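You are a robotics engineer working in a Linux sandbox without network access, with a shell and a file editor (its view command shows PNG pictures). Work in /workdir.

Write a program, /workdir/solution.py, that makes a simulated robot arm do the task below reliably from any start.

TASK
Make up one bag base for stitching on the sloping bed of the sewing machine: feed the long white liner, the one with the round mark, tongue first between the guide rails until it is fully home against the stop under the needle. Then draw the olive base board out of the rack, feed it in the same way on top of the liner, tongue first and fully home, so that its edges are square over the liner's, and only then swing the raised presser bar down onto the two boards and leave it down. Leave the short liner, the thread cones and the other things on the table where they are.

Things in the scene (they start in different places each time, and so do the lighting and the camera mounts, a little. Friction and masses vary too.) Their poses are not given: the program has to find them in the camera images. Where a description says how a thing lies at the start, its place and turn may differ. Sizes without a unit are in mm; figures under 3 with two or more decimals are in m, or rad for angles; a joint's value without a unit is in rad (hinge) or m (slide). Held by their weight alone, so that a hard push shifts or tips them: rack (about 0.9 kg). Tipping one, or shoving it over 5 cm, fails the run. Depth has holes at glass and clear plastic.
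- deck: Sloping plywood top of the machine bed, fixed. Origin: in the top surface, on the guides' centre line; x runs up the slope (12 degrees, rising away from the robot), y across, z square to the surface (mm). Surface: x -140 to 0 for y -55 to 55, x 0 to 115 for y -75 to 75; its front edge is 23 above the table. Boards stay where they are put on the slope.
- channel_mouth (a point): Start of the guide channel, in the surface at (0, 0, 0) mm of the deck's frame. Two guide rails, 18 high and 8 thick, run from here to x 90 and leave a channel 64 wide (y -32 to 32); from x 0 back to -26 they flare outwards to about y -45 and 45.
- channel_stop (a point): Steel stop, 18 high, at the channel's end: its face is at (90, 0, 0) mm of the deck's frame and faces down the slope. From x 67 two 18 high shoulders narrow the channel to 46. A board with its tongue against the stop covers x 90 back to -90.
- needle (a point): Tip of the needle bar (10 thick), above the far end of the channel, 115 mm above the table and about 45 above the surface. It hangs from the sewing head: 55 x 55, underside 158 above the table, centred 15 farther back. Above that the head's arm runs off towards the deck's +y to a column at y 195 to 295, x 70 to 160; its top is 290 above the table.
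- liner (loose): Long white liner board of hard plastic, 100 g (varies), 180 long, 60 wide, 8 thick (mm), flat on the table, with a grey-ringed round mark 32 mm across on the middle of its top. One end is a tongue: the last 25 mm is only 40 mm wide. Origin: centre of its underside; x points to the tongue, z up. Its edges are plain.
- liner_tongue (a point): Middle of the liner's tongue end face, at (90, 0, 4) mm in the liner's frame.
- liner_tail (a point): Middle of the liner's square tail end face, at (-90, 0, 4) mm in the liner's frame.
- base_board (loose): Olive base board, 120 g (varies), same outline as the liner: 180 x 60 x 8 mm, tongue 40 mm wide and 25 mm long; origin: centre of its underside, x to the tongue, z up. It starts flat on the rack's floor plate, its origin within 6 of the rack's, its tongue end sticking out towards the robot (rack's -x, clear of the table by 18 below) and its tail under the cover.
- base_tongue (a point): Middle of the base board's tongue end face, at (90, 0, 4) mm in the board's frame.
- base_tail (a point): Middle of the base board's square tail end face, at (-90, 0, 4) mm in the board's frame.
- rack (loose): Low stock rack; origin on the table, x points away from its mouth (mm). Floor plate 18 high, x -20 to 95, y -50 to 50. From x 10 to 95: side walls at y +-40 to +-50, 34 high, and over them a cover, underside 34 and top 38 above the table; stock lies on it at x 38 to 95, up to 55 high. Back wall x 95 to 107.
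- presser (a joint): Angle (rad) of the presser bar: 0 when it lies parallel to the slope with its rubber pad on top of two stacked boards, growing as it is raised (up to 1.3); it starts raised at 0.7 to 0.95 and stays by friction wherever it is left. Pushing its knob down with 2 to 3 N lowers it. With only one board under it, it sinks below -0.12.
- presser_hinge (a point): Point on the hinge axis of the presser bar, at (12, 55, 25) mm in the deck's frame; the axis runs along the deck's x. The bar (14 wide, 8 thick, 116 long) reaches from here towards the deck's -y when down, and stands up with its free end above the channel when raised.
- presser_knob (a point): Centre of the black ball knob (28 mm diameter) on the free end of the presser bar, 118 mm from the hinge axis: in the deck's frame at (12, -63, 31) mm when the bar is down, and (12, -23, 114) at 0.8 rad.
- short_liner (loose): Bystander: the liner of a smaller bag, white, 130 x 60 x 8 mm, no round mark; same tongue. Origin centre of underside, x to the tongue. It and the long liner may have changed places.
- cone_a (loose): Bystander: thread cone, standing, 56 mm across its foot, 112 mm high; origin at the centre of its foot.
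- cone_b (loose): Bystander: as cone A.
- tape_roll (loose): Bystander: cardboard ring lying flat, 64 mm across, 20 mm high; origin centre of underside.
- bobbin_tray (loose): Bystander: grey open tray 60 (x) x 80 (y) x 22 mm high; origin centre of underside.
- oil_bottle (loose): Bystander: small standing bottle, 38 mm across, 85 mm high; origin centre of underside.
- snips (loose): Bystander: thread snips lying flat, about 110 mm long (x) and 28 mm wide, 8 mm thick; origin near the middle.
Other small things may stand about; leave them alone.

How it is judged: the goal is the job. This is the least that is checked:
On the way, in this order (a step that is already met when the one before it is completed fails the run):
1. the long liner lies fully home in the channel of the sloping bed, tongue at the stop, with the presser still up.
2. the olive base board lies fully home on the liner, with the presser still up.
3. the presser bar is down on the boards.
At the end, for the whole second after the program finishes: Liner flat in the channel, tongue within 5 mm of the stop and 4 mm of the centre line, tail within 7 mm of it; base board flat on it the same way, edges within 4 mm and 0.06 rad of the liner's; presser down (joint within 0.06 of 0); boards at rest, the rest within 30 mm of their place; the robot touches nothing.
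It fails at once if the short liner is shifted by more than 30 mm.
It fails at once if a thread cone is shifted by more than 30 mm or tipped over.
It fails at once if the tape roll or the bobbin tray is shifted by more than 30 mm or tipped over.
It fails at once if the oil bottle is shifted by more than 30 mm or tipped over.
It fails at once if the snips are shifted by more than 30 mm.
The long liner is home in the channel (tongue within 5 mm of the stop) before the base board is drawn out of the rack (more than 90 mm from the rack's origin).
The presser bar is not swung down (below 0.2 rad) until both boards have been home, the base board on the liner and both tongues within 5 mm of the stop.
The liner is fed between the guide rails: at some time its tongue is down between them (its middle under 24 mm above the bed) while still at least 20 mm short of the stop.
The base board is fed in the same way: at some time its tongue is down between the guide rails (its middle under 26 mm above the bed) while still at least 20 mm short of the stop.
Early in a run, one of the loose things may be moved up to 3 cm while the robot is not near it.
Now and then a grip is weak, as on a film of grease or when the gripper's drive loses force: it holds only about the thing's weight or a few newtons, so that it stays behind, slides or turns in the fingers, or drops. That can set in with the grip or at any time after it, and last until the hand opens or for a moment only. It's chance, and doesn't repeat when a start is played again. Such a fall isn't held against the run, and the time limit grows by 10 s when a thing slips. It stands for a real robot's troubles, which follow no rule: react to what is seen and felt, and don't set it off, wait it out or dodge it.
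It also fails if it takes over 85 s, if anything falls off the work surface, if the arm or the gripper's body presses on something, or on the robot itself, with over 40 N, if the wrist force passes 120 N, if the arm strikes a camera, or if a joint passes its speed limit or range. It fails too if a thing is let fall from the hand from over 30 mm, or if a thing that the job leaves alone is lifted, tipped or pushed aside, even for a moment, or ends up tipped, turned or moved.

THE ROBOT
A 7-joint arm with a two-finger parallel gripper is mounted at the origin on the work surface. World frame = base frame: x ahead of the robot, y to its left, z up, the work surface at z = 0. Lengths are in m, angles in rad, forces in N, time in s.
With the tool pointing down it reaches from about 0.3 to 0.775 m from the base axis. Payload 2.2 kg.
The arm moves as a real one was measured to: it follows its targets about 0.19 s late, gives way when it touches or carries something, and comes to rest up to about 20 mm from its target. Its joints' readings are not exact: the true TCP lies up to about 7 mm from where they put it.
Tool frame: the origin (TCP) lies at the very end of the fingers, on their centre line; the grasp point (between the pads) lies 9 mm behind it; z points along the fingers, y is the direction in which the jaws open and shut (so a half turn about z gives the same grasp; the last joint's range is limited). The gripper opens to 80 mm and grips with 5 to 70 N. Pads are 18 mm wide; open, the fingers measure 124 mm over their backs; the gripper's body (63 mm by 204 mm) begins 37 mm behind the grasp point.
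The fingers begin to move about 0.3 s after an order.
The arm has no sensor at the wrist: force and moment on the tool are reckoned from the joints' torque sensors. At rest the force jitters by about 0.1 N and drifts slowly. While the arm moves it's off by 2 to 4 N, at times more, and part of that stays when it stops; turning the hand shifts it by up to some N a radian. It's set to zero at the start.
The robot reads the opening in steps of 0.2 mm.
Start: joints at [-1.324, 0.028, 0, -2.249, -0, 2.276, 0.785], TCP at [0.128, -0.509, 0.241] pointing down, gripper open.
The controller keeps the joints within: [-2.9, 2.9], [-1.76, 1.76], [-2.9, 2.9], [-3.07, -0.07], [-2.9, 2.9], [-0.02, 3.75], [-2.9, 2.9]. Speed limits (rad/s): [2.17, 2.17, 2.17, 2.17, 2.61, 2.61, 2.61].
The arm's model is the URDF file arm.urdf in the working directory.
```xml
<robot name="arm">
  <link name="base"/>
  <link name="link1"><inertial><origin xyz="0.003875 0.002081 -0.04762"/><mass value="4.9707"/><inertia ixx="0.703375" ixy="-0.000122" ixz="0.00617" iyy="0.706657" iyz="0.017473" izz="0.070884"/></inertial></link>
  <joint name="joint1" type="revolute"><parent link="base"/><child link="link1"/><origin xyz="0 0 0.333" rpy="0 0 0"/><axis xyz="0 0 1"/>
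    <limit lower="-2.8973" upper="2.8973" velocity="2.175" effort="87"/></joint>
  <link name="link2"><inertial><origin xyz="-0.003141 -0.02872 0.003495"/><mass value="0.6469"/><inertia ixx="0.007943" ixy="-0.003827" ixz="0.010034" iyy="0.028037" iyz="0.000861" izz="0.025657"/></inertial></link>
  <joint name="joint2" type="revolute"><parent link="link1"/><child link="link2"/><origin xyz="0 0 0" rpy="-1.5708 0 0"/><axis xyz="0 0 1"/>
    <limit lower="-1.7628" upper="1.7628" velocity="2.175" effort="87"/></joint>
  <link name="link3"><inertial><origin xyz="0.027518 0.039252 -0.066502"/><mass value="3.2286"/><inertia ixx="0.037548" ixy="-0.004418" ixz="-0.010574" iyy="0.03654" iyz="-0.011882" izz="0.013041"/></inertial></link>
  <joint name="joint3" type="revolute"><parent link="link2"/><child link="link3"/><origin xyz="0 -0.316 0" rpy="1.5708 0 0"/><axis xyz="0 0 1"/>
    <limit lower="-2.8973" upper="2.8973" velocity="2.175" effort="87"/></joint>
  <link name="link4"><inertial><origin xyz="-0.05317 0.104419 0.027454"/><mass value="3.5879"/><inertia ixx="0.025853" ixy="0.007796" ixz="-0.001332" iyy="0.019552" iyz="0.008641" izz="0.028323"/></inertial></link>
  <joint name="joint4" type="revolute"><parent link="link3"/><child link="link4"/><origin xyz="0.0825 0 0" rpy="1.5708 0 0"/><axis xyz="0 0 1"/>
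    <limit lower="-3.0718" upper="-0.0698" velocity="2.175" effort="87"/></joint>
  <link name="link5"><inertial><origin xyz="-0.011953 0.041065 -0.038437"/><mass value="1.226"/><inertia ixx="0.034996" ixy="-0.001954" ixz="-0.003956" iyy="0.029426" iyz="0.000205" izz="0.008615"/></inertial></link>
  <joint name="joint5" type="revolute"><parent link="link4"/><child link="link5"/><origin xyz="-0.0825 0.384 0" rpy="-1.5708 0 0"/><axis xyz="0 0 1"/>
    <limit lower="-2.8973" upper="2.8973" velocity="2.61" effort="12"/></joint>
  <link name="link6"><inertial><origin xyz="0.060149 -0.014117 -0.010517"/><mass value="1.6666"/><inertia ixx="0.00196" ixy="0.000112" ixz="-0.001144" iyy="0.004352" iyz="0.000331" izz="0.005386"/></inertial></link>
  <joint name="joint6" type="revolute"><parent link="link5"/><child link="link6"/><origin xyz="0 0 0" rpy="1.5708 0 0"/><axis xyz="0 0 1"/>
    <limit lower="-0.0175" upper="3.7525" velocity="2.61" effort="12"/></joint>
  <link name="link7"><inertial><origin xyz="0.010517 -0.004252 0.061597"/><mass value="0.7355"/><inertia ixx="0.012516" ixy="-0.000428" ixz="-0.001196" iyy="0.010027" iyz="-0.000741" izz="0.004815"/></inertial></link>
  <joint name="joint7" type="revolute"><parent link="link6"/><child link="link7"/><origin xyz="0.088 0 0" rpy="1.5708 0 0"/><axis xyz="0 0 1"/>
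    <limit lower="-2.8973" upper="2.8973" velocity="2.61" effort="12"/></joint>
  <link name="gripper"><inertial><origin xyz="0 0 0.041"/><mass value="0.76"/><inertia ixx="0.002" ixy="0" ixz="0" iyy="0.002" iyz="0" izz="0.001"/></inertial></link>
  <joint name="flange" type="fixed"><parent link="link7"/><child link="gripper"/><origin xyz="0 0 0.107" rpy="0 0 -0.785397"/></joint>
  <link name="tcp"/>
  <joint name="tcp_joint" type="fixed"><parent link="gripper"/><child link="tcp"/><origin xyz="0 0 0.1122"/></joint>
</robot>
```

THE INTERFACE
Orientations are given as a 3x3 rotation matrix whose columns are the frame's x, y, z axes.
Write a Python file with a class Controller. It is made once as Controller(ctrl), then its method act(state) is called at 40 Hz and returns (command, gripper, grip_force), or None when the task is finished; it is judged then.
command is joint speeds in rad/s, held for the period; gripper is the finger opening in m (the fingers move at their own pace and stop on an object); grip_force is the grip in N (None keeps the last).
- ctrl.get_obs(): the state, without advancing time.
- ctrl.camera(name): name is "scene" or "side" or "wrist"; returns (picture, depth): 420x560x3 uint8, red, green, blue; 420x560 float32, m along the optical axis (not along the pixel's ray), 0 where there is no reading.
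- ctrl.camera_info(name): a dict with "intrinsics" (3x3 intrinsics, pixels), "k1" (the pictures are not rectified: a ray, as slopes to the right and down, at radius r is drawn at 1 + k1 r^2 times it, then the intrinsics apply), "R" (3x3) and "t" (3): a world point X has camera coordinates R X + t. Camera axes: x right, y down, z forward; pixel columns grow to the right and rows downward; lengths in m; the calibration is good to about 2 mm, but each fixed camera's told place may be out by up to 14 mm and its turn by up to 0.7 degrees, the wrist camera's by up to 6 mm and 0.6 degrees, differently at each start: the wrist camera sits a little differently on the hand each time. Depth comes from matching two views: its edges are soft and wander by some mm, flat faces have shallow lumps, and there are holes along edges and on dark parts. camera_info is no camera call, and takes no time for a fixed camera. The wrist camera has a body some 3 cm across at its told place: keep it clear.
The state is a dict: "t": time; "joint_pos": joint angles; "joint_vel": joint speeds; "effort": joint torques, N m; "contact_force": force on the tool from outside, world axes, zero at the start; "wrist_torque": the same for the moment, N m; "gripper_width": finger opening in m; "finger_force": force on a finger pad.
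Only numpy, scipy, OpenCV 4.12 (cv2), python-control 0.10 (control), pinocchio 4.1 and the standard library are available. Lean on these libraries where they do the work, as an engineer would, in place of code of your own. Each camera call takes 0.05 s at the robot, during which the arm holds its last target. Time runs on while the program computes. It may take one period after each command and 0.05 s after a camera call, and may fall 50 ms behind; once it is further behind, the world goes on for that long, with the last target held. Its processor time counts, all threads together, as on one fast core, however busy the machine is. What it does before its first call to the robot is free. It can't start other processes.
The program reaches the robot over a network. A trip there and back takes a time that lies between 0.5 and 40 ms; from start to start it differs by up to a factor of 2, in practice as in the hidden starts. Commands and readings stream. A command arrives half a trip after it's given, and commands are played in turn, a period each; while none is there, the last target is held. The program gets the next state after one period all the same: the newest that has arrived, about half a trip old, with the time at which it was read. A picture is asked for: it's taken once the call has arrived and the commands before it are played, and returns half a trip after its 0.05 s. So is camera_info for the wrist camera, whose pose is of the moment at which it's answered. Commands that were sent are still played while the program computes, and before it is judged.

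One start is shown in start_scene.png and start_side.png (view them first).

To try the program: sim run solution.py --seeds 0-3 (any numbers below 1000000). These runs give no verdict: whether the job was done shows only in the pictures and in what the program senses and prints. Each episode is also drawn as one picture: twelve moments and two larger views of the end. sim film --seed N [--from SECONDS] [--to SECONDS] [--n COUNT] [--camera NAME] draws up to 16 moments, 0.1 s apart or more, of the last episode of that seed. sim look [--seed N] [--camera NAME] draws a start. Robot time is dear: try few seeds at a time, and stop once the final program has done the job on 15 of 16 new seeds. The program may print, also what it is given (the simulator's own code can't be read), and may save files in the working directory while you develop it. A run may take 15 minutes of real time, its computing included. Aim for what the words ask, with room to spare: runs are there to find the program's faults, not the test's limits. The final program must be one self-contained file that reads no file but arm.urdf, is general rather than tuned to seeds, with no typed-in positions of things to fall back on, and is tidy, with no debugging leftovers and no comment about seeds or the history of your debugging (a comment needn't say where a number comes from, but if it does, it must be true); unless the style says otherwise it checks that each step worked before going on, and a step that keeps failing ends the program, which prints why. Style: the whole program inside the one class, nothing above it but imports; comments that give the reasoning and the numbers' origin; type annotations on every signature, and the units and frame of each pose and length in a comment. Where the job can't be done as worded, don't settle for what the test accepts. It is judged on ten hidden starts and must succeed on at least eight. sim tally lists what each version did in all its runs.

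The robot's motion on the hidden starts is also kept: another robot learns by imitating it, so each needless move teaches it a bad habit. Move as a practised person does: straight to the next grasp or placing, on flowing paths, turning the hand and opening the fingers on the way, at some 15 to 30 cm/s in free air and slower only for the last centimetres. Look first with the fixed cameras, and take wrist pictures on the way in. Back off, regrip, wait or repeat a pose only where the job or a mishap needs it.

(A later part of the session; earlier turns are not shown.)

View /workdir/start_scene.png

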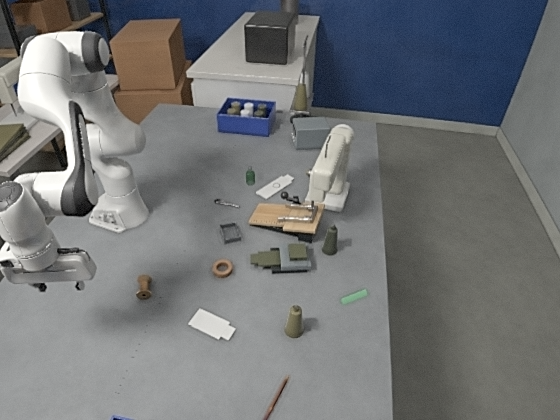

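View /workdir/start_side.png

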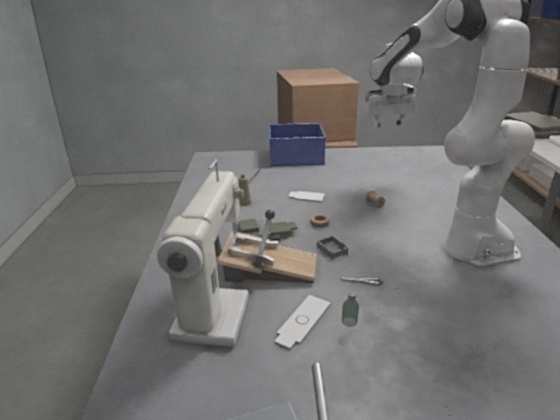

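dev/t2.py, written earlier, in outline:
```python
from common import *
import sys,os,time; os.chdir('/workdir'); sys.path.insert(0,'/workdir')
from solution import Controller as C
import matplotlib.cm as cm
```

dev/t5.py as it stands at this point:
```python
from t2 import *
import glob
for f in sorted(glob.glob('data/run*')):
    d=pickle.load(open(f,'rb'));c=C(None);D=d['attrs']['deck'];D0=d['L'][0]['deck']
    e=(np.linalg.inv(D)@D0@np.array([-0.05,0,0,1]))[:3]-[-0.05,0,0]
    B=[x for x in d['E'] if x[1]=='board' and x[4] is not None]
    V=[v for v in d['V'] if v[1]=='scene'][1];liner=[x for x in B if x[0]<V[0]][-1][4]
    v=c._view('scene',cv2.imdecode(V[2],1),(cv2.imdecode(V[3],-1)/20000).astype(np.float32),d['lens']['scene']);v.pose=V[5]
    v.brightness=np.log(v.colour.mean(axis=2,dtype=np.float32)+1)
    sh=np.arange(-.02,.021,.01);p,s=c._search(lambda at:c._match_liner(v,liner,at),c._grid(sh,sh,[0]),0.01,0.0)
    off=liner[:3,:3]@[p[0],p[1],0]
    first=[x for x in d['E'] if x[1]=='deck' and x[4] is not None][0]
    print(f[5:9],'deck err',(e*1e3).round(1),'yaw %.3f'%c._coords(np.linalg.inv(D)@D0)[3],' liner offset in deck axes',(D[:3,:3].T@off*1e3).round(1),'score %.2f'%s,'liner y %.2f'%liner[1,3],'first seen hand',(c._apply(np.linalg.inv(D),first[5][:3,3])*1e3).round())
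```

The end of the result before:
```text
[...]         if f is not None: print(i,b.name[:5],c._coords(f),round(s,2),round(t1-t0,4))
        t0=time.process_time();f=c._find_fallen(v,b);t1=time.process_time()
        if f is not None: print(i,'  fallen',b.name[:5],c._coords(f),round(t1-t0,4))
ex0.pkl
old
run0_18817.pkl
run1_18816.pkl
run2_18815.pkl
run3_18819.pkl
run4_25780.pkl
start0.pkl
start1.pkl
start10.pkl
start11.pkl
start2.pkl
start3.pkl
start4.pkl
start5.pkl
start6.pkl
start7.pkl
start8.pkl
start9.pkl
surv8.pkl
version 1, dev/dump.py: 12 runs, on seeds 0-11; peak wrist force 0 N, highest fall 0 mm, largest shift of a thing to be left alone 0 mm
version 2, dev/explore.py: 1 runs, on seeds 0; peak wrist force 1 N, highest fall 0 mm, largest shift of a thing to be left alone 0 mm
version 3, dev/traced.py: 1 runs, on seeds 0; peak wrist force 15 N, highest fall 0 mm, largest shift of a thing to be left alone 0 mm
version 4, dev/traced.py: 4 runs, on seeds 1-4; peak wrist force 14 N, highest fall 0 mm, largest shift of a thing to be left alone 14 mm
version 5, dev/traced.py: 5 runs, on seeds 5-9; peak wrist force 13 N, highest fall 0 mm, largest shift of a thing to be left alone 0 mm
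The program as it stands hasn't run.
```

```bash
cd /workdir && ls -la data/old pics; sim film --help; sim film --seed 2 --n 16 --camera scene
```

```text
data/old:
total 181548
drwxr-xr-x 2 agent agent     4096 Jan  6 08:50 .
drwxr-xr-x 3 agent agent     4096 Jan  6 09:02 ..
-rw-r--r-- 1 agent agent 53658489 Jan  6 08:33 run0_4790.pkl
-rw-r--r-- 1 agent agent 66920921 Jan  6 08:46 run1_6835.pkl
-rw-r--r-- 1 agent agent 65299680 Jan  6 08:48 run4_6838.pkl

pics:
total 21984
drwxr-xr-x 2 agent agent    4096 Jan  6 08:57 .
drwxr-xr-x 7 agent agent    4096 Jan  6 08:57 ..
-rw-r--r-- 1 agent agent 1736420 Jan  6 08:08 film_13_0.png
-rw-r--r-- 1 agent agent 1800988 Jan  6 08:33 film_14_0.png
-rw-r--r-- 1 agent agent 1716246 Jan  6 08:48 film_18_1.png
-rw-r--r-- 1 agent agent 1804755 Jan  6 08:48 film_18_2.png
-rw-r--r-- 1 agent agent 1691636 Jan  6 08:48 film_18_3.png
-rw-r--r-- 1 agent agent 1808438 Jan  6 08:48 film_18_4.png
-rw-r--r-- 1 agent agent 1800012 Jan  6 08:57 film_23_5.png
-rw-r--r-- 1 agent agent 1547938 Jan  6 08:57 film_23_6.png
-rw-r--r-- 1 agent agent 1719984 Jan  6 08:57 film_23_7.png
-rw-r--r-- 1 agent agent 1749351 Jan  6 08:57 film_23_8.png
-rw-r--r-- 1 agent agent 1793025 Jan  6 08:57 film_23_9.png
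-rw-r--r-- 1 agent agent  330087 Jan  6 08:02 look_1.png
-rw-r--r-- 1 agent agent  322257 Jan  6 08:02 look_2.png
-rw-r--r-- 1 agent agent  335554 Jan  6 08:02 look_3.png
-rw-r--r-- 1 agent agent  324007 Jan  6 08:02 look_4.png
-rw-r--r-- 1 agent agent  331447 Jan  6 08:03 look_5.png
-rw-r--r-- 1 agent agent  329009 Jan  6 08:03 look_6.png
-rw-r--r-- 1 agent agent  264251 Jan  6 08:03 look_7.png
-rw-r--r-- 1 agent agent 1067934 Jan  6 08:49 part_0_4.png
usage: sim film [-h] [--seed SEED] [--from START] [--to STOP] [--n N]
                [--camera CAMERA]

options:
  -h, --help       show this help message and exit
  --seed SEED
  --from START
  --to STOP
  --n N
  --camera CAMERA
picture: /workdir/pics/part_1_2.png
```

```bash
cd /workdir && for s in 1 2 3 4; do sim film --seed $s --n 2 --camera scene; done; python3 -c "
import cv2,glob
for f in sorted(glob.glob('pics/part*')): print(f,cv2.imread(f).shape)"
```

View /workdir/pics/part_1_2.png

```text
picture: /workdir/pics/part_2_1.png
picture: /workdir/pics/part_3_2.png
picture: /workdir/pics/part_4_3.png
picture: /workdir/pics/part_5_4.png
pics/part_0_4.png (900, 1200, 3)
pics/part_1_2.png (900, 1200, 3)
pics/part_2_1.png (450, 1200, 3)
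pics/part_3_2.png (450, 1200, 3)
pics/part_4_3.png (450, 1200, 3)
pics/part_5_4.png (450, 1200, 3)
```

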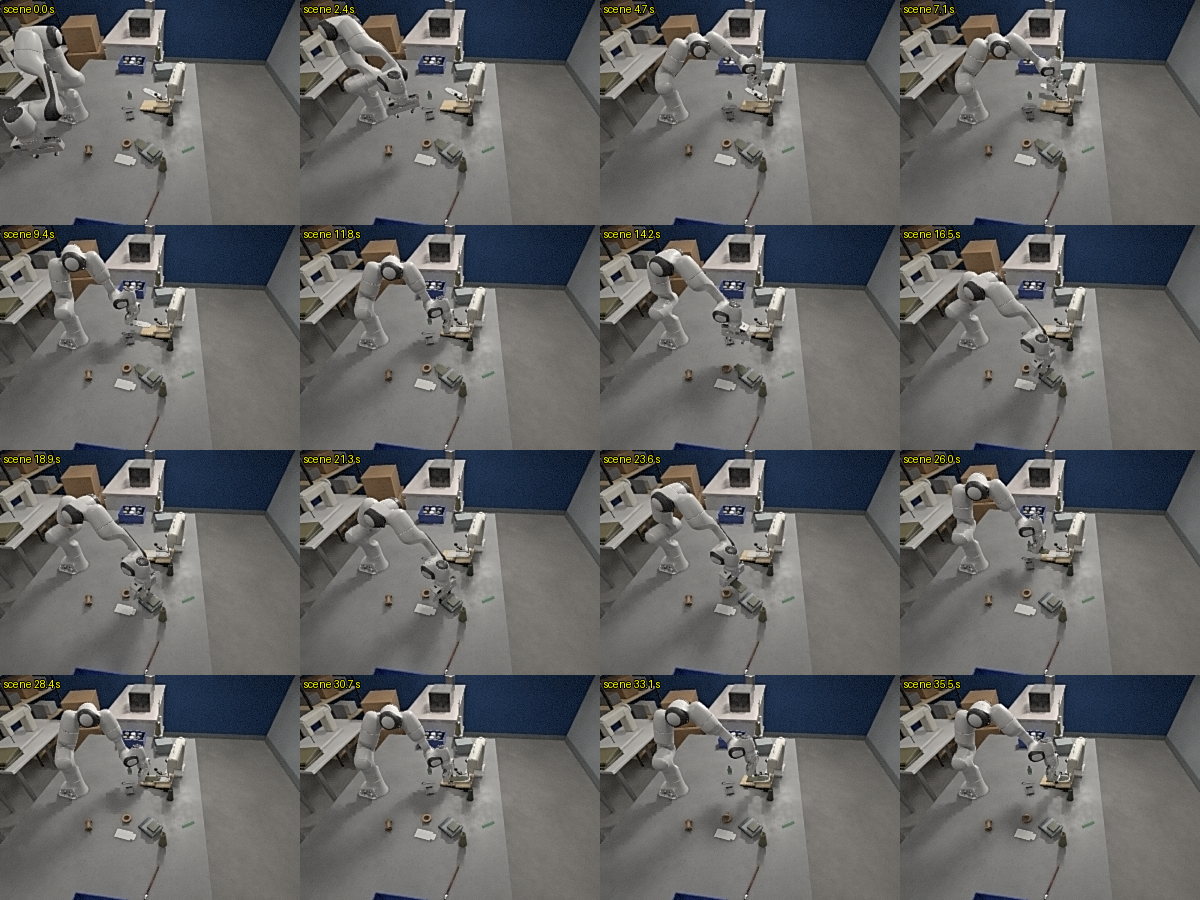

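```bash
cd /workdir && python3 -c "
import cv2,numpy as np
R=[]
for f in ['part_2_1','part_3_2','part_4_3','part_5_4']:
    im=cv2.imread('pics/%s.png'%f);a,b=im[:,:600],im[:,600:]
    d=cv2.absdiff(cv2.GaussianBlur(a,(0,0),1),cv2.GaussianBlur(b,(0,0),1))
    c=lambda x:cv2.resize(x[90:390,130:450],None,fx=1.6,fy=1.6)
    R.append(np.hstack([c(a),c(b),c(np.clip(d.astype(int)*4,0,255).astype(np.uint8))]))
cv2.imwrite('m0.png',np.vstack(R[:2]));cv2.imwrite('m1.png',np.vstack(R[2:]))"
```

View /workdir/m0.png

View /workdir/m1.png

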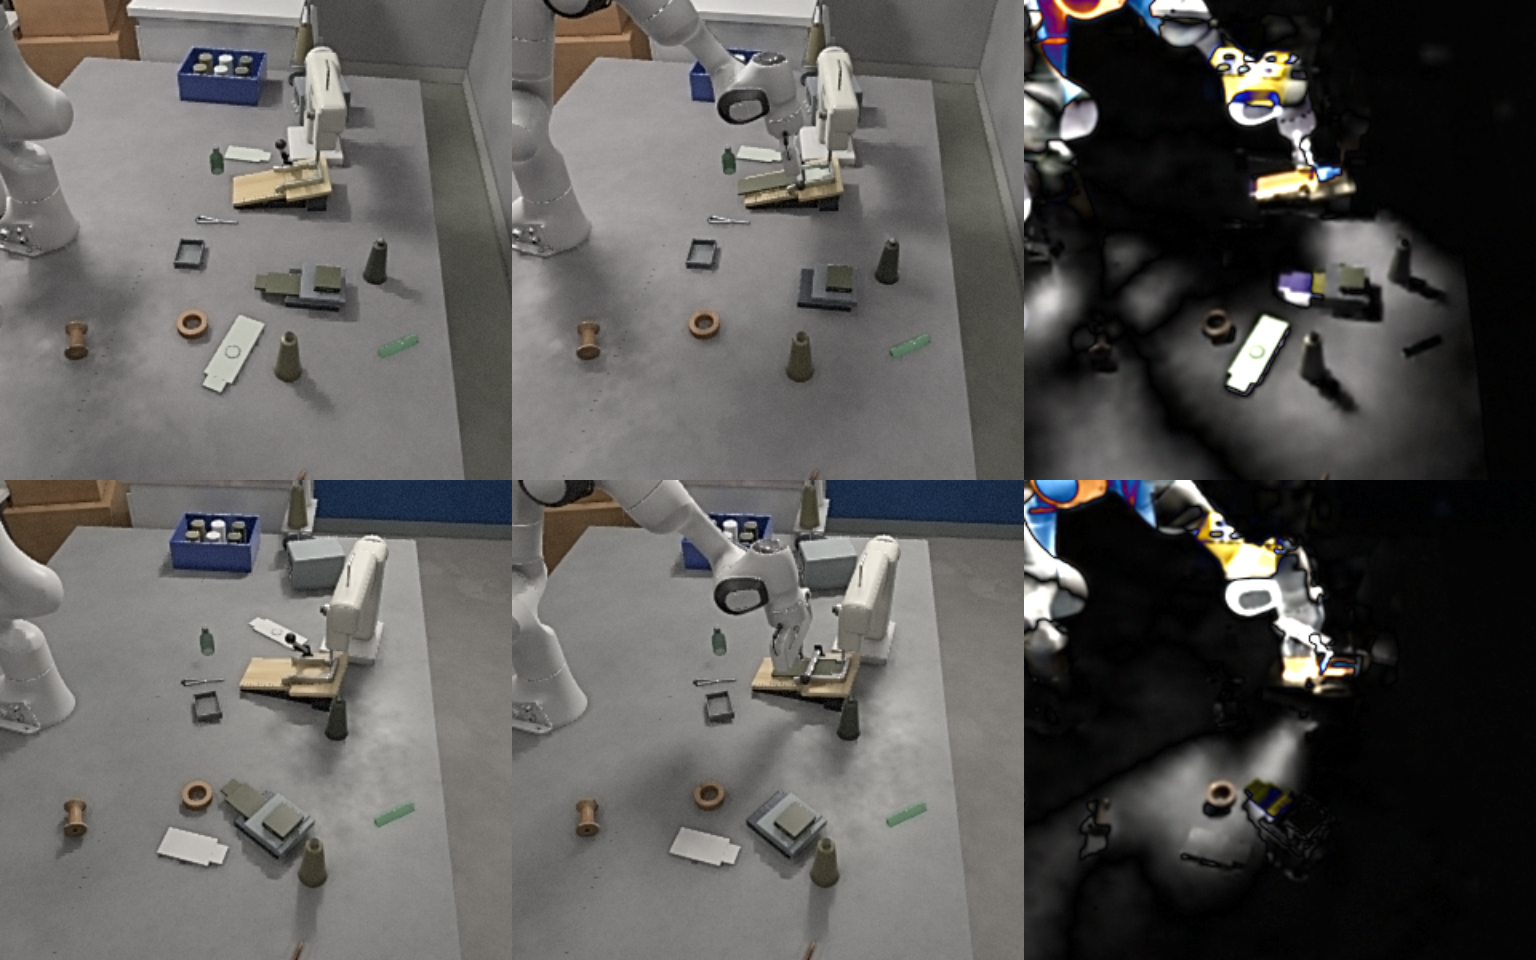

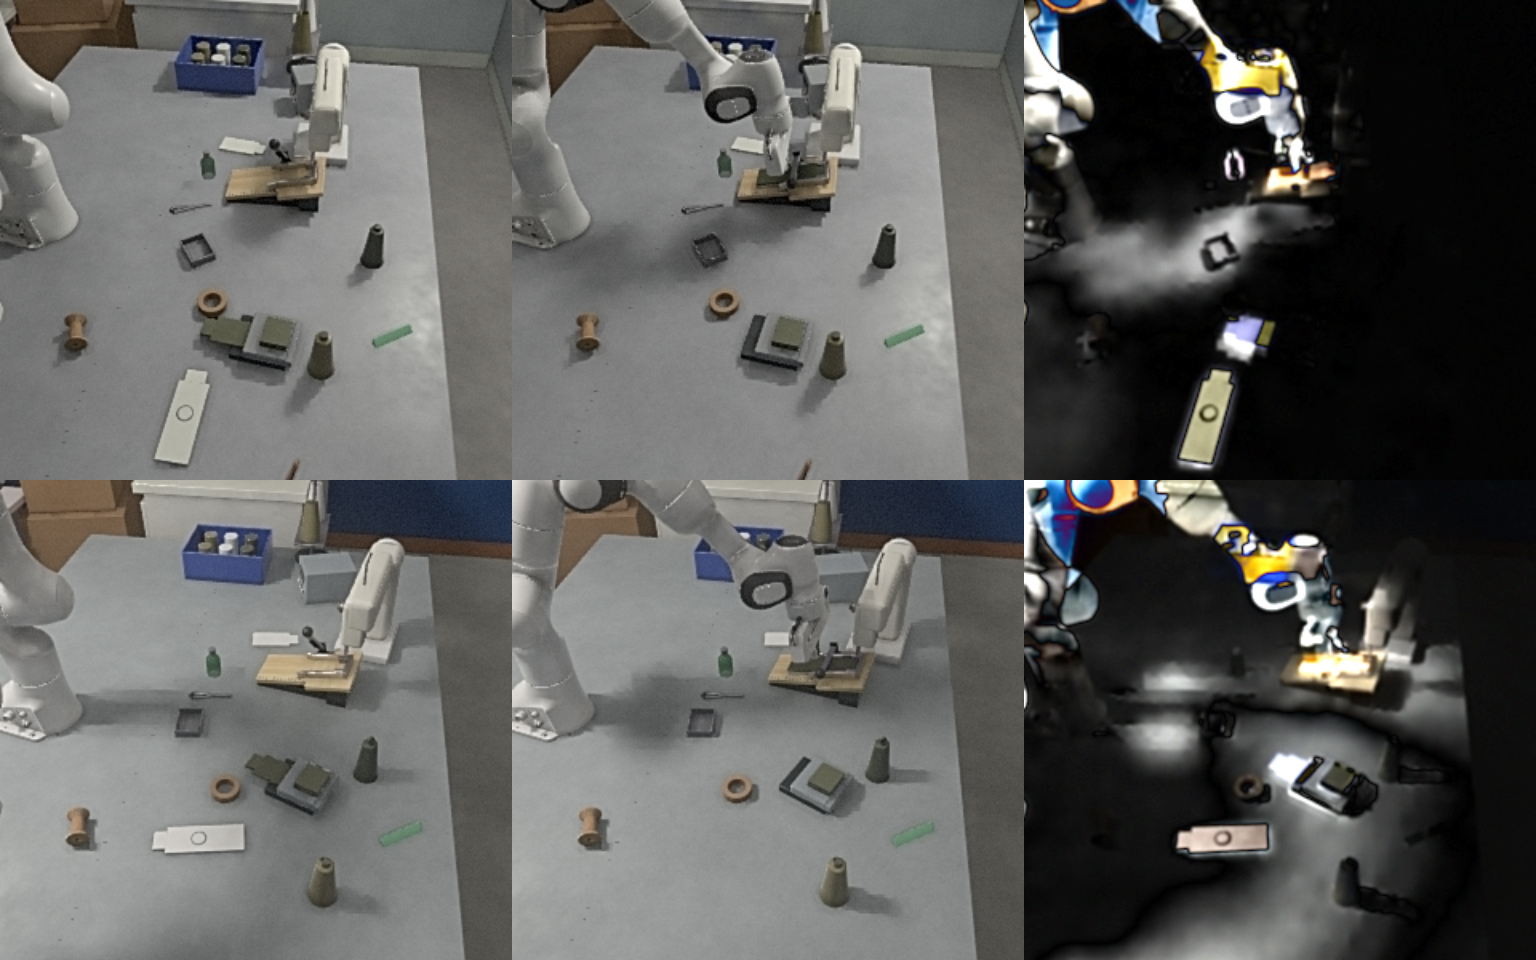

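```bash
cd /workdir && sim film --seed 3 --n 16 --camera scene; sim film --seed 3 --n 16 --camera side
```

```text
picture: /workdir/pics/part_6_3.png
picture: /workdir/pics/part_7_3.png
```

```bash
cd /workdir && python3 -c "
import cv2,numpy as np
im=cv2.imread('pics/part_6_3.png')
T=[]
for i in range(16):
    t=im[i//4*225:(i//4+1)*225,i%4*300:(i%4+1)*300]
    c=cv2.resize(t[70:130,105:185],None,fx=4.5,fy=4.5,interpolation=cv2.INTER_CUBIC);c[:14,:80]=t[:14,:80];cv2.line(c,(115,0),(115,300),(0,0,255),1);T.append(c)
cv2.imwrite('m0.png',np.vstack([np.hstack(T[i:i+4]) for i in range(0,16,4)]))"
```

View /workdir/m0.png

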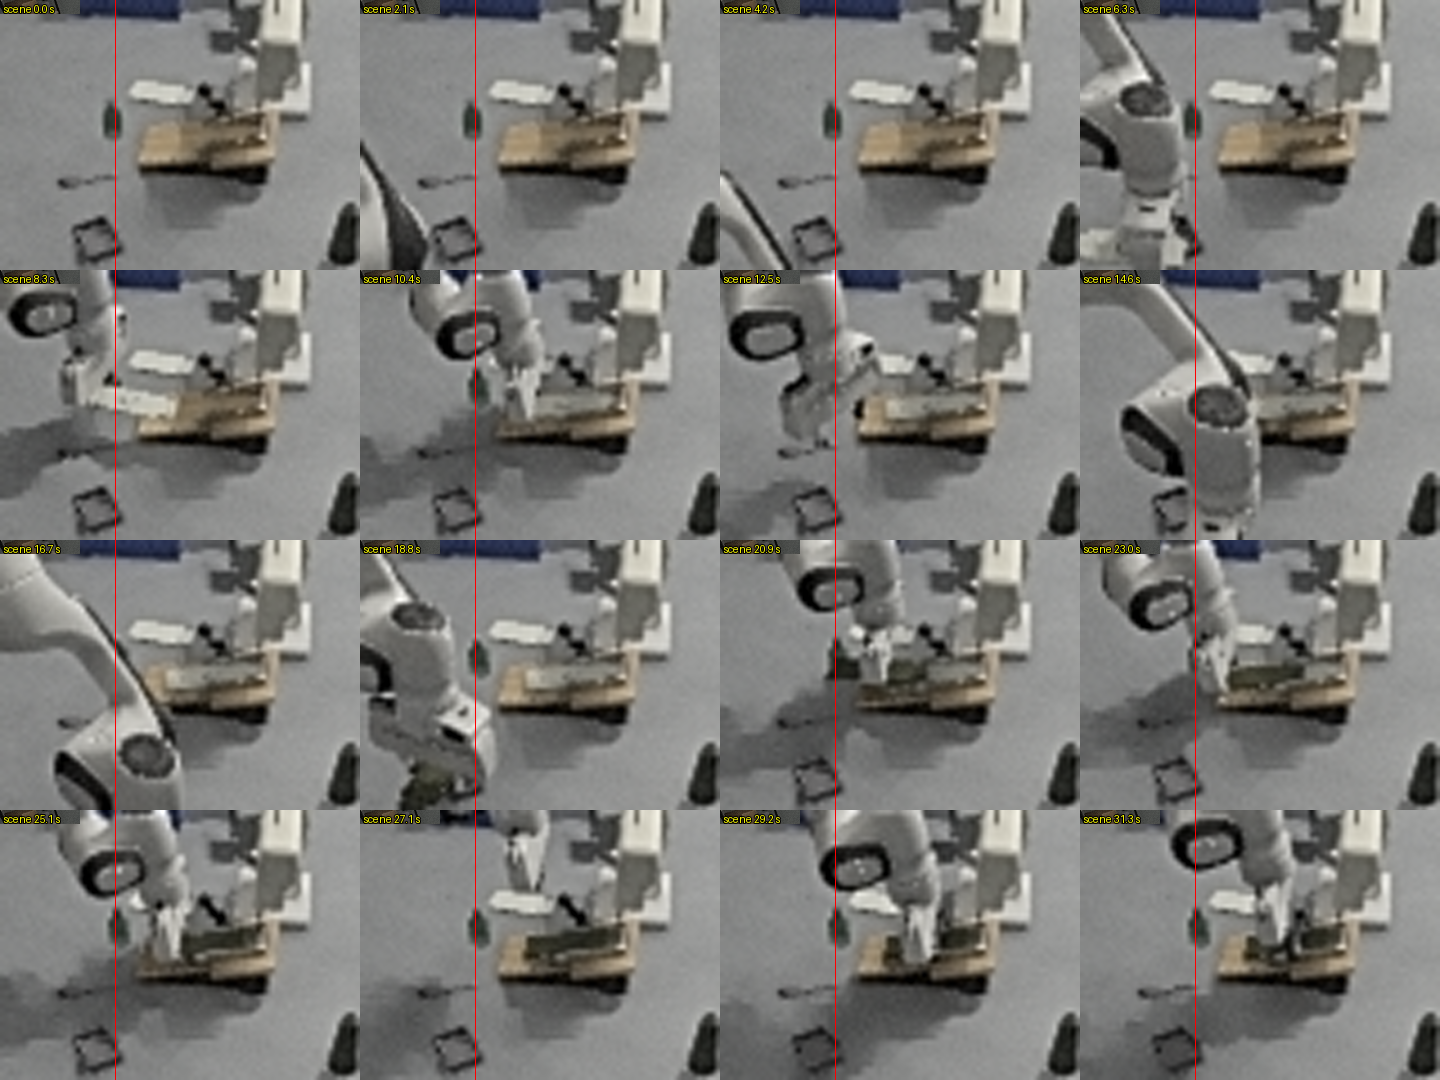

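```bash
cd /workdir && sim film --seed 3 --from 7.4 --to 10.0 --n 12 --camera side;  sim film --seed 3 --from 7.4 --to 10.0 --n 12 --camera wrist; sim film --seed 3 --from 8.4 --to 9.3 --n 4 --camera scene; OMP_NUM_THREADS=1 python3 dev/t2.py 2>&1 | head -12; cat dev/show.py
```

```text
picture: /workdir/pics/part_8_3.png
picture: /workdir/pics/part_9_3.png
picture: /workdir/pics/part_10_3.png
0 presser 0.79 [-0.058  4.432  0.014  8.702] bottle in deck [-0.3911  0.4951] 250
1 presser 0.92 [-0.074  4.661  0.014  5.525] bottle in deck [-0.2189  0.3971] 285
2 presser 0.89 [-0.058  4.801  0.016 29.594] bottle in deck [-0.4143  0.3412] 332
3 presser 0.95 [-0.058  4.34   0.014  9.597] bottle in deck [-0.3144  0.3097] 286
4 presser 0.95 [-0.058  4.739  0.014 10.659] bottle in deck [-0.4101  0.2588] 340
5 presser 0.92 [-0.058  4.92   0.014  9.523] bottle in deck [-0.3693  0.5275] 314
6 presser 0.96 [-0.058  4.6    0.014  5.805] bottle in deck [-0.3648  0.5185] 226
7 presser 0.94 [-0.078  4.351  0.014  7.635] bottle in deck [-0.3416  0.3892] 236
8 presser 0.89 [-0.058  4.604  0.014  8.549] bottle in deck [-0.1971  0.4188] 305
9 presser 0.89 [-0.058  5.088  0.014 12.623] bottle in deck [-0.2647  0.4851] 297
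10 presser 0.90 [-0.058  4.21   0.014 14.221] bottle in deck [-0.3697  0.4208] 217
11 presser 0.78 [-0.06   8.24   0.014 12.841] bottle in deck [-0.3466  0.2953] 333
from common import *
import sys,glob,os
sys.path.insert(0,'/workdir');os.chdir('/workdir')
from solution import Controller as C
c=C(None)
d=pickle.load(open(glob.glob(f'/workdir/data/run{sys.argv[1]}_*')[0],'rb'));L=d['L']
d['V']=[(v[0],v[1],cv2.imdecode(v[2],1),cv2.imdecode(v[3],-1)/20000,v[4],v[5]) for v in d['V']]
g=lambda k:np.array([l[k] for l in L]);t=g('t');H=np.array([c._forward(q) for q in g('joint_pos')]);R=np.array([c._forward(q) for q in g('ref')])
D=d['attrs']['deck']
fig,a=plt.subplots(7,1,figsize=(20,18),sharex=True)
a[0].plot(t,c._apply(np.linalg.inv(D),H[:,:3,3]));a[0].set_ylim(-.3,.2)
a[1].plot(t[1:],np.linalg.norm(np.diff(H[:,:3,3],axis=0),axis=1)/np.maximum(np.diff(t),1e-3));a[1].plot([v[0] for v in d['V']],[0]*len(d['V']),'r.')
a[2].plot(t,(H-R)[:,:3,3]@D[:3,:3]*1e3);a[2].set_ylim(-8,8);a[3].plot(t,g('contact_force')@D[:3,:3]);a[4].plot(t,g('gripper_width')*1e3);a[4].plot(t,g('finger_force'));a[5].plot(t,g('joint_vel'));a[6].plot(t,g('cpu'));a[6].set_ylim(0,.15)
for x in a:x.grid()
plt.tight_layout();plt.savefig('m1.png',dpi=90)
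V=[v for v in d['V'] if v[1]=='wrist']
if len(sys.argv)>3: V=[v for v in V if float(sys.argv[2])<=v[0]<=float(sys.argv[3])]
ims=[]
for v in V:
    im=cv2.resize(v[2],(336,252));cv2.putText(im,'%.1f'%v[0],(3,18),0,.6,(255,255,0),2);ims.append(im)
while len(ims)%6: ims.append(ims[0]*0)
cv2.imwrite('m0.png',np.vstack([np.hstack(ims[i:i+6]) for i in range(0,len(ims),6)])[...,::-1])
for e in d['E']:
    if len(sys.argv)>3 and not float(sys.argv[2])<=e[0]<=float(sys.argv[3]): continue
    if e[1]=='deck' and e[4] is not None: print('%.1f'%e[0],'deck ',(c._coords(np.linalg.inv(D)@e[4])*1e3).round(1),'hand',(c._apply(np.linalg.inv(D),e[5][:3,3])*1e3).round())
    if e[1]=='board': print('%.1f'%e[0],'   board',None if e[4] is None else ((c._coords(np.linalg.inv(e[3])@e[4])*1e3).round(1),'hand in board',(c._coords(np.linalg.inv(e[4])@e[5]@c._pose(yaw=np.pi))*1e3).round(1)))
    if e[1]=='load': print('%.1f'%e[0],'   load',(e[2]*1e3).round(1))
```

View /workdir/pics/part_8_3.png

View /workdir/pics/part_9_3.png

View /workdir/pics/part_10_3.png

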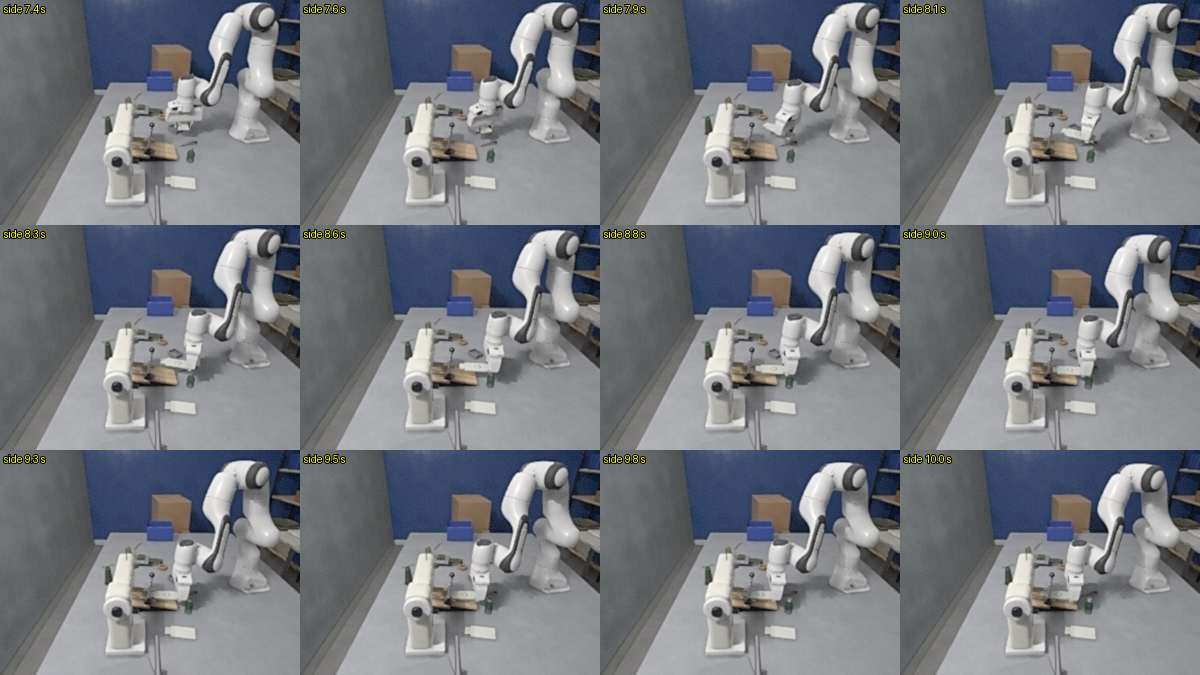

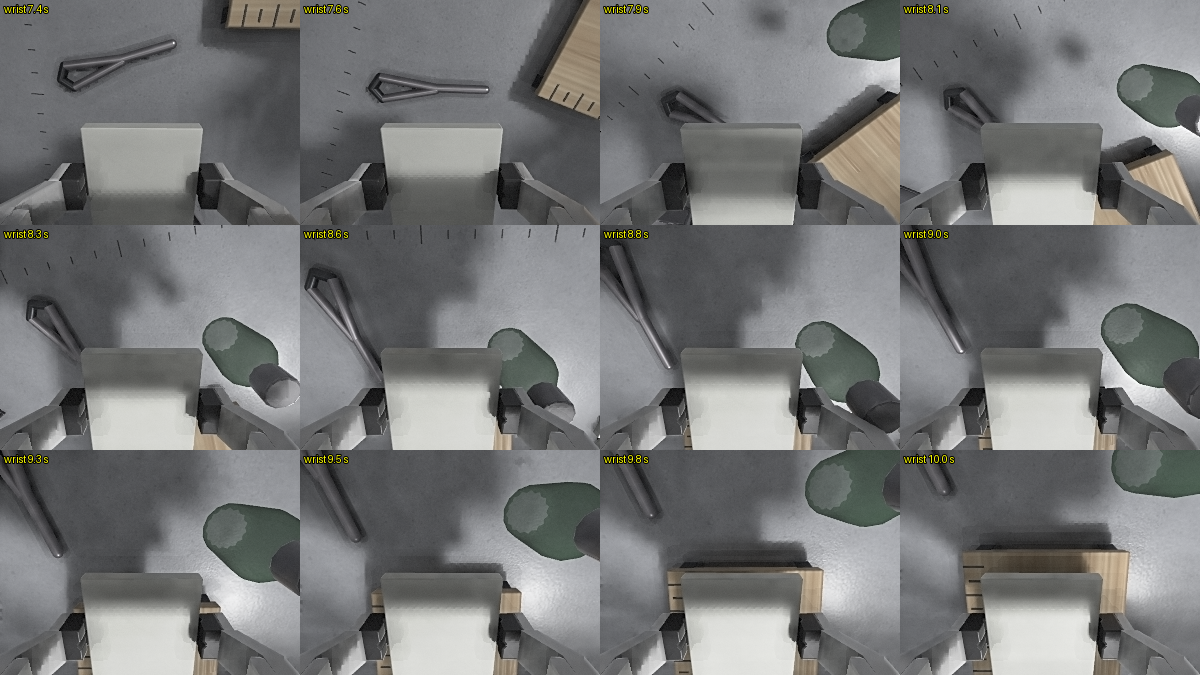

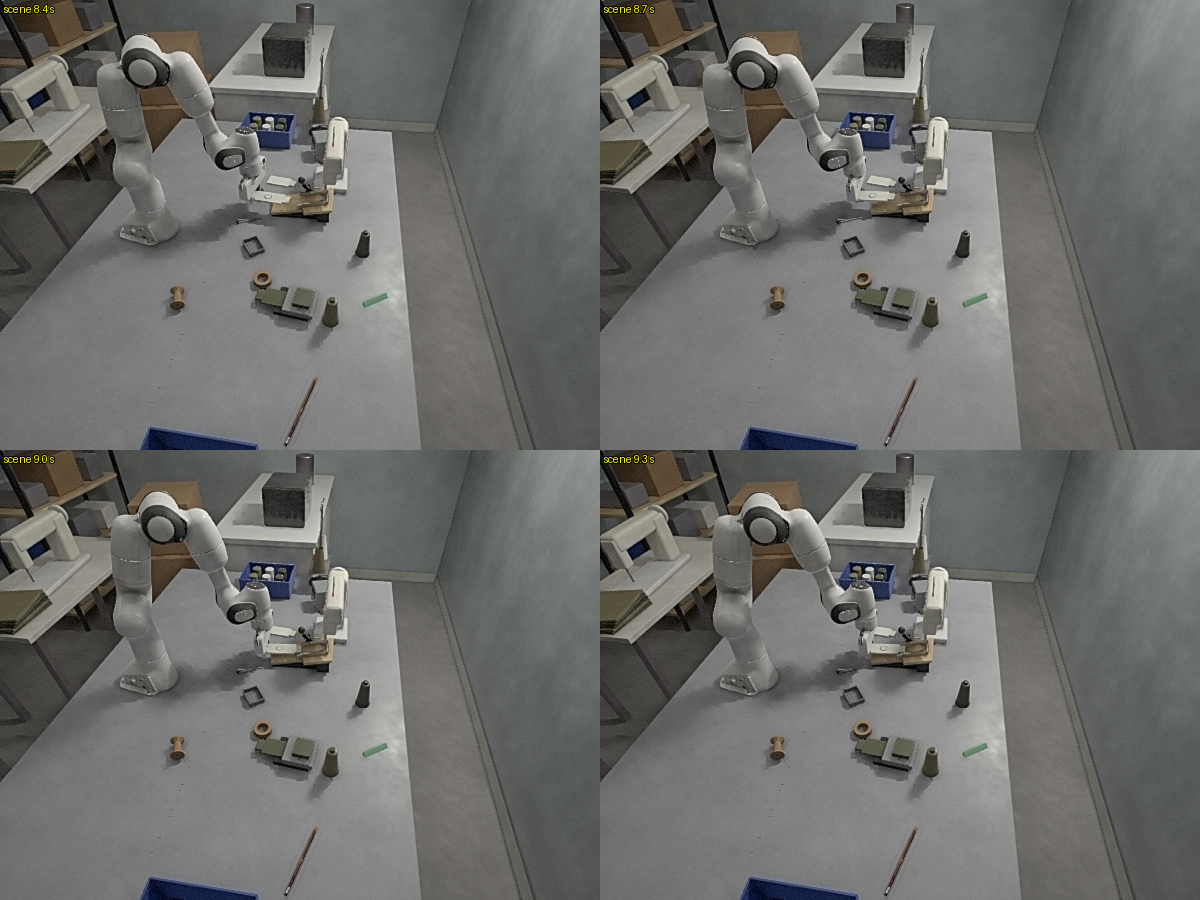

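```bash
cd /workdir/dev && cat > t5.py <<'E'
from t2 import *
ims=[]
for k in range(12):
    c,d=setup(k)
    g=c._grid(np.arange(-0.32,0.12,0.001),np.arange(-0.2,0.2,0.001),[0.0])
    D=c._pose(*c.deck[:2,3],0,c._coords(c.deck)[3])
    h=c.heights[c._cells(c._apply(D,g))].reshape(440,400)
    m=(h>0.08)&(g[:,0].reshape(440,400)<-0.06)
    m2=m&(np.abs(g[:,1].reshape(440,400))<0.19)
    print(k,'deck',c._coords(c.deck)[[0,1,3]].round(3),'bottle',g[m2.ravel()].mean(0)[:2].round(3) if m2.any() else None,'world',c._apply(D,g[m2.ravel()].mean(0))[:2].round(3) if m2.any() else None, h[m2].max() if m2.any() else 0)
    im=(cm.turbo(np.clip(h/0.12,0,1))[...,:3]*255).astype(np.uint8)[::-1,::-1].copy()
    for y in (148,252): cv2.line(im,(y,120),(y,440),(255,255,255),1)
    cv2.putText(im,str(k),(5,20),0,.7,(255,255,255),2);ims.append(im)
cv2.imwrite('m0.png',np.vstack([np.hstack(ims[i:i+4]) for i in range(0,12,4)])[...,::-1])
E
OMP_NUM_THREADS=1 python3 t5.py; cat mock.py
```

View /workdir/m0.png

```text
0 deck [ 0.576 -0.002 -0.21 ] bottle None world None 0
1 deck [0.562 0.224 0.165] bottle [-0.185  0.109] world [0.362 0.301] 0.08503485
2 deck [ 0.619  0.141 -0.165] bottle [-0.276  0.068] world [0.358 0.254] 0.08510048
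3 deck [0.557 0.205 0.015] bottle [-0.199  0.05 ] world [0.357 0.252] 0.085
4 deck [ 0.622  0.209 -0.195] bottle [-0.255 -0.047] world [0.362 0.212] 0.08579707
5 deck [ 0.617  0.019 -0.06 ] bottle [-0.276  0.167] world [0.353 0.203] 0.085
6 deck [0.63  0.037 0.   ] bottle None world None 0
7 deck [ 0.577  0.124 -0.135] bottle [-0.215  0.099] world [0.377 0.252] 0.086855926
8 deck [0.529 0.174 0.12 ] bottle [-0.155  0.108] world [0.362 0.262] 0.08610519
9 deck [0.609 0.085 0.12 ] bottle [-0.254  0.146] world [0.34 0.2 ] 0.085
10 deck [ 0.579  0.074 -0.165] bottle [-0.219  0.119] world [0.382 0.228] 0.085
11 deck [ 0.569  0.178 -0.195] bottle [-0.211  0.001] world [0.362 0.22 ] 0.085
# rehearsal of the whole job on the stand-in arm, with perception stubbed out
from t2 import *
from arm import Arm
import copy
from types import SimpleNamespace
XA=np.load('/workdir/dev/x.npy')
def cached(k):
    fn=f'/workdir/data/surv{k}.pkl'
    if not os.path.exists(fn):
        c,d=setup(k);pickle.dump(({a:getattr(c,a) for a in 'deck rack liner base presser heights zones table mount'.split()},d['s']),open(fn,'wb'))
    return pickle.load(open(fn,'rb'))
class M(C):
    def _picture(s,name):
        s.t+=0.075;s.arm.target(s.t+0.012-0.025+1e-4,s.sent);s._read(s.obs());s.last_picture=s.t;s.pics.append(s.t)
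        return SimpleNamespace(hand=s.hand)
    def _fit(s,v,p,sh): return p
    def _fit_board(s,v,p): return p
    def _fit_face(s,v,p,sh): return p
    def _fit_rim(s,v,p,sh,sp): return p
    def _behind_tail(s,v,p): return np.zeros(3)
    wrist_view=None
    def _match_board(s,v,g,*a): return g,1
    def _presser_angle(s,v): return 0
    def _update_map(s,*a): pass
    def _lower_presser(s):
        g=C._lower_presser(s)
        for u in g:
            yield u
            if s.t-s.pics[-1]<0.03 and s.hand[2,3]>0.11: return
    def obs(s):
        s.arm.run(s.t-0.008,1/120)
        w=[w for t,w in s.orders if t<s.t-0.3][-1];w=max(w,0.06)
        s.w+=np.clip(w-s.w,-0.0025,0.0025)
        return dict(t=s.t,joint_pos=s.arm.q.copy(),joint_vel=s.arm.v.copy(),contact_force=np.zeros(3),gripper_width=s.w,finger_force=60*(s.w<0.0601))
    def _look_around(s): pass
def run(k,heading=None,gains=None,fs=1.0,attrs={}):
    a,s0=cached(k);c=M(None);c.__dict__.update(a);c.__dict__.update(attrs)
    if gains is not None:c.GAINS=gains
    if heading is not None: c.liner.pose=c._pose(*c.liner.pose[:3,3],heading)
    x=XA.copy();x[8:15]*=fs;x[0]-=0.012
    c.arm=Arm(s0['joint_pos'],x);c.t=0;c.orders=[(-1,0.08)];c.w=0.08;c.pics=[];L=[]
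    while c.t<80:
        r=c.act(c.obs())
        if r is None:break
        c.orders.append((c.t,r[1]));c.arm.target(c.t+0.012,c.sent)
        ref=c._forward(c._joints_at(c.plan,c.t-c.DELAY)[:7])
        L.append(np.r_[c.t,c.arm.q,c.arm.v,c._coords(c.hand),c.hand[:3,3]-ref[:3,3],pin.log3(c.hand[:3,:3]@ref[:3,:3].T),r[1],c.held is not None,r[0]]);c.t+=0.025
    return c,np.array(L)
def plot(c,L):
    fig,a=plt.subplots(6,1,figsize=(20,16));t=L[:,0]
    a[0].plot(t,L[:,1:8]);a[1].plot(t,L[:,8:15]);a[2].plot(t,L[:,15:18]);a[2].plot(t,L[:,27]);a[3].plot(t[1:],np.linalg.norm(np.diff(L[:,15:18],axis=0),axis=1)/np.diff(t));a[3].plot(c.pics,np.zeros(len(c.pics)),'r.')
    a[4].plot(t,L[:,21:24]*1e3);a[4].set_ylim(-8,8);a[5].plot(t,L[:,24:27]);a[5].set_ylim(-.04,.04);a[0].legend(range(1,8))
    for x in a:x.grid()
    plt.tight_layout();plt.savefig('/workdir/m1.png',dpi=90)
if __name__=='__main__':
    c,L=run(int(sys.argv[1]));plot(c,L)
```

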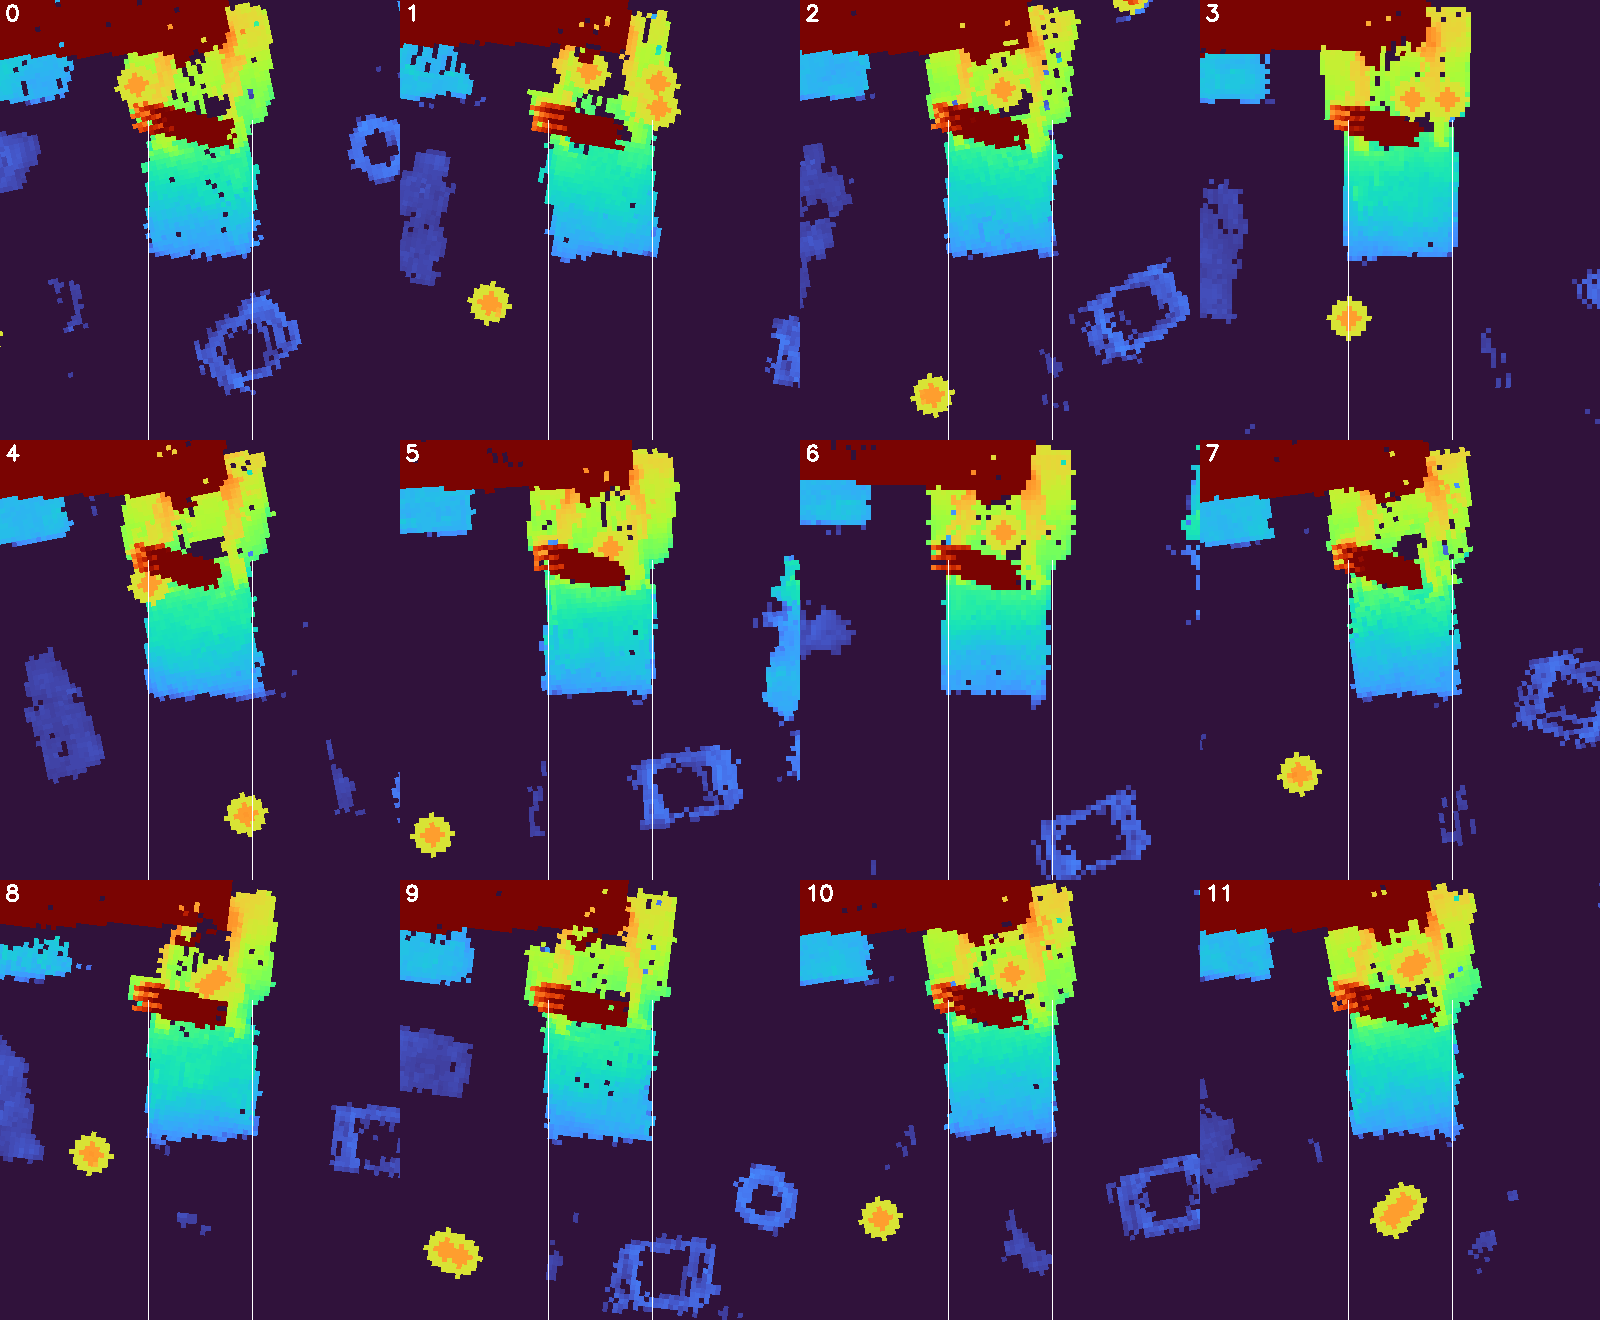

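```bash
cd /workdir/dev && OMP_NUM_THREADS=1 python3 - <<'E'
from t2 import *
for k in (0,3,11):
    c,d=setup(k);print(c.mount.round(4))
E
cat sweep.py; nproc
```

```text
[[-0.0001 -0.9505 -0.3107  0.0696]
 [-1.      0.0001  0.     -0.002 ]
 [ 0.      0.3107 -0.9505  0.0904]
 [ 0.      0.      0.      1.    ]]
[[-0.0001 -0.9505 -0.3107  0.066 ]
 [-1.      0.0001  0.     -0.0039]
 [ 0.      0.3107 -0.9505  0.0898]
 [ 0.      0.      0.      1.    ]]
[[-0.0001 -0.9505 -0.3107  0.0714]
 [-1.      0.0001  0.     -0.0031]
 [ 0.      0.3107 -0.9505  0.0943]
 [ 0.      0.      0.      1.    ]]
from mock import *
from multiprocessing import Pool
import io,contextlib
def ev(a):
    k,h=a
    p=cached(k)[0]['liner'].pose;b=np.arctan2(p[1,3],p[0,3])
    with contextlib.redirect_stdout(io.StringIO()) as o: c,L=run(k,heading=None if h is None else b+h)
    m=c.model;Q=L[:,1:8];mar=np.minimum(Q-m.lowerPositionLimit,m.upperPositionLimit-Q).min(0)
    return f"{k} {h} T={L[-1,0]:.1f} margin {mar.round(2)} |q3| {abs(Q[:,2]).max():.2f} vmax {(abs(L[:,8:15])/m.velocityLimit).max():.2f} err {abs(L[:,21:24]).max()*1e3:.1f} rmin {np.hypot(L[:,15],L[:,16]).min():.3f} zmax {L[L[:,28]>0,17].max():.3f} {o.getvalue()[:12]}"
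if __name__=='__main__':
  with Pool(4) as P:
    for r in P.map(ev,[(k,h) for k in (0,2,3,4,7,9,10,11) for h in (0.45,0.6,0.68,0.74,0.8,0.95)]): print(r)
4
```

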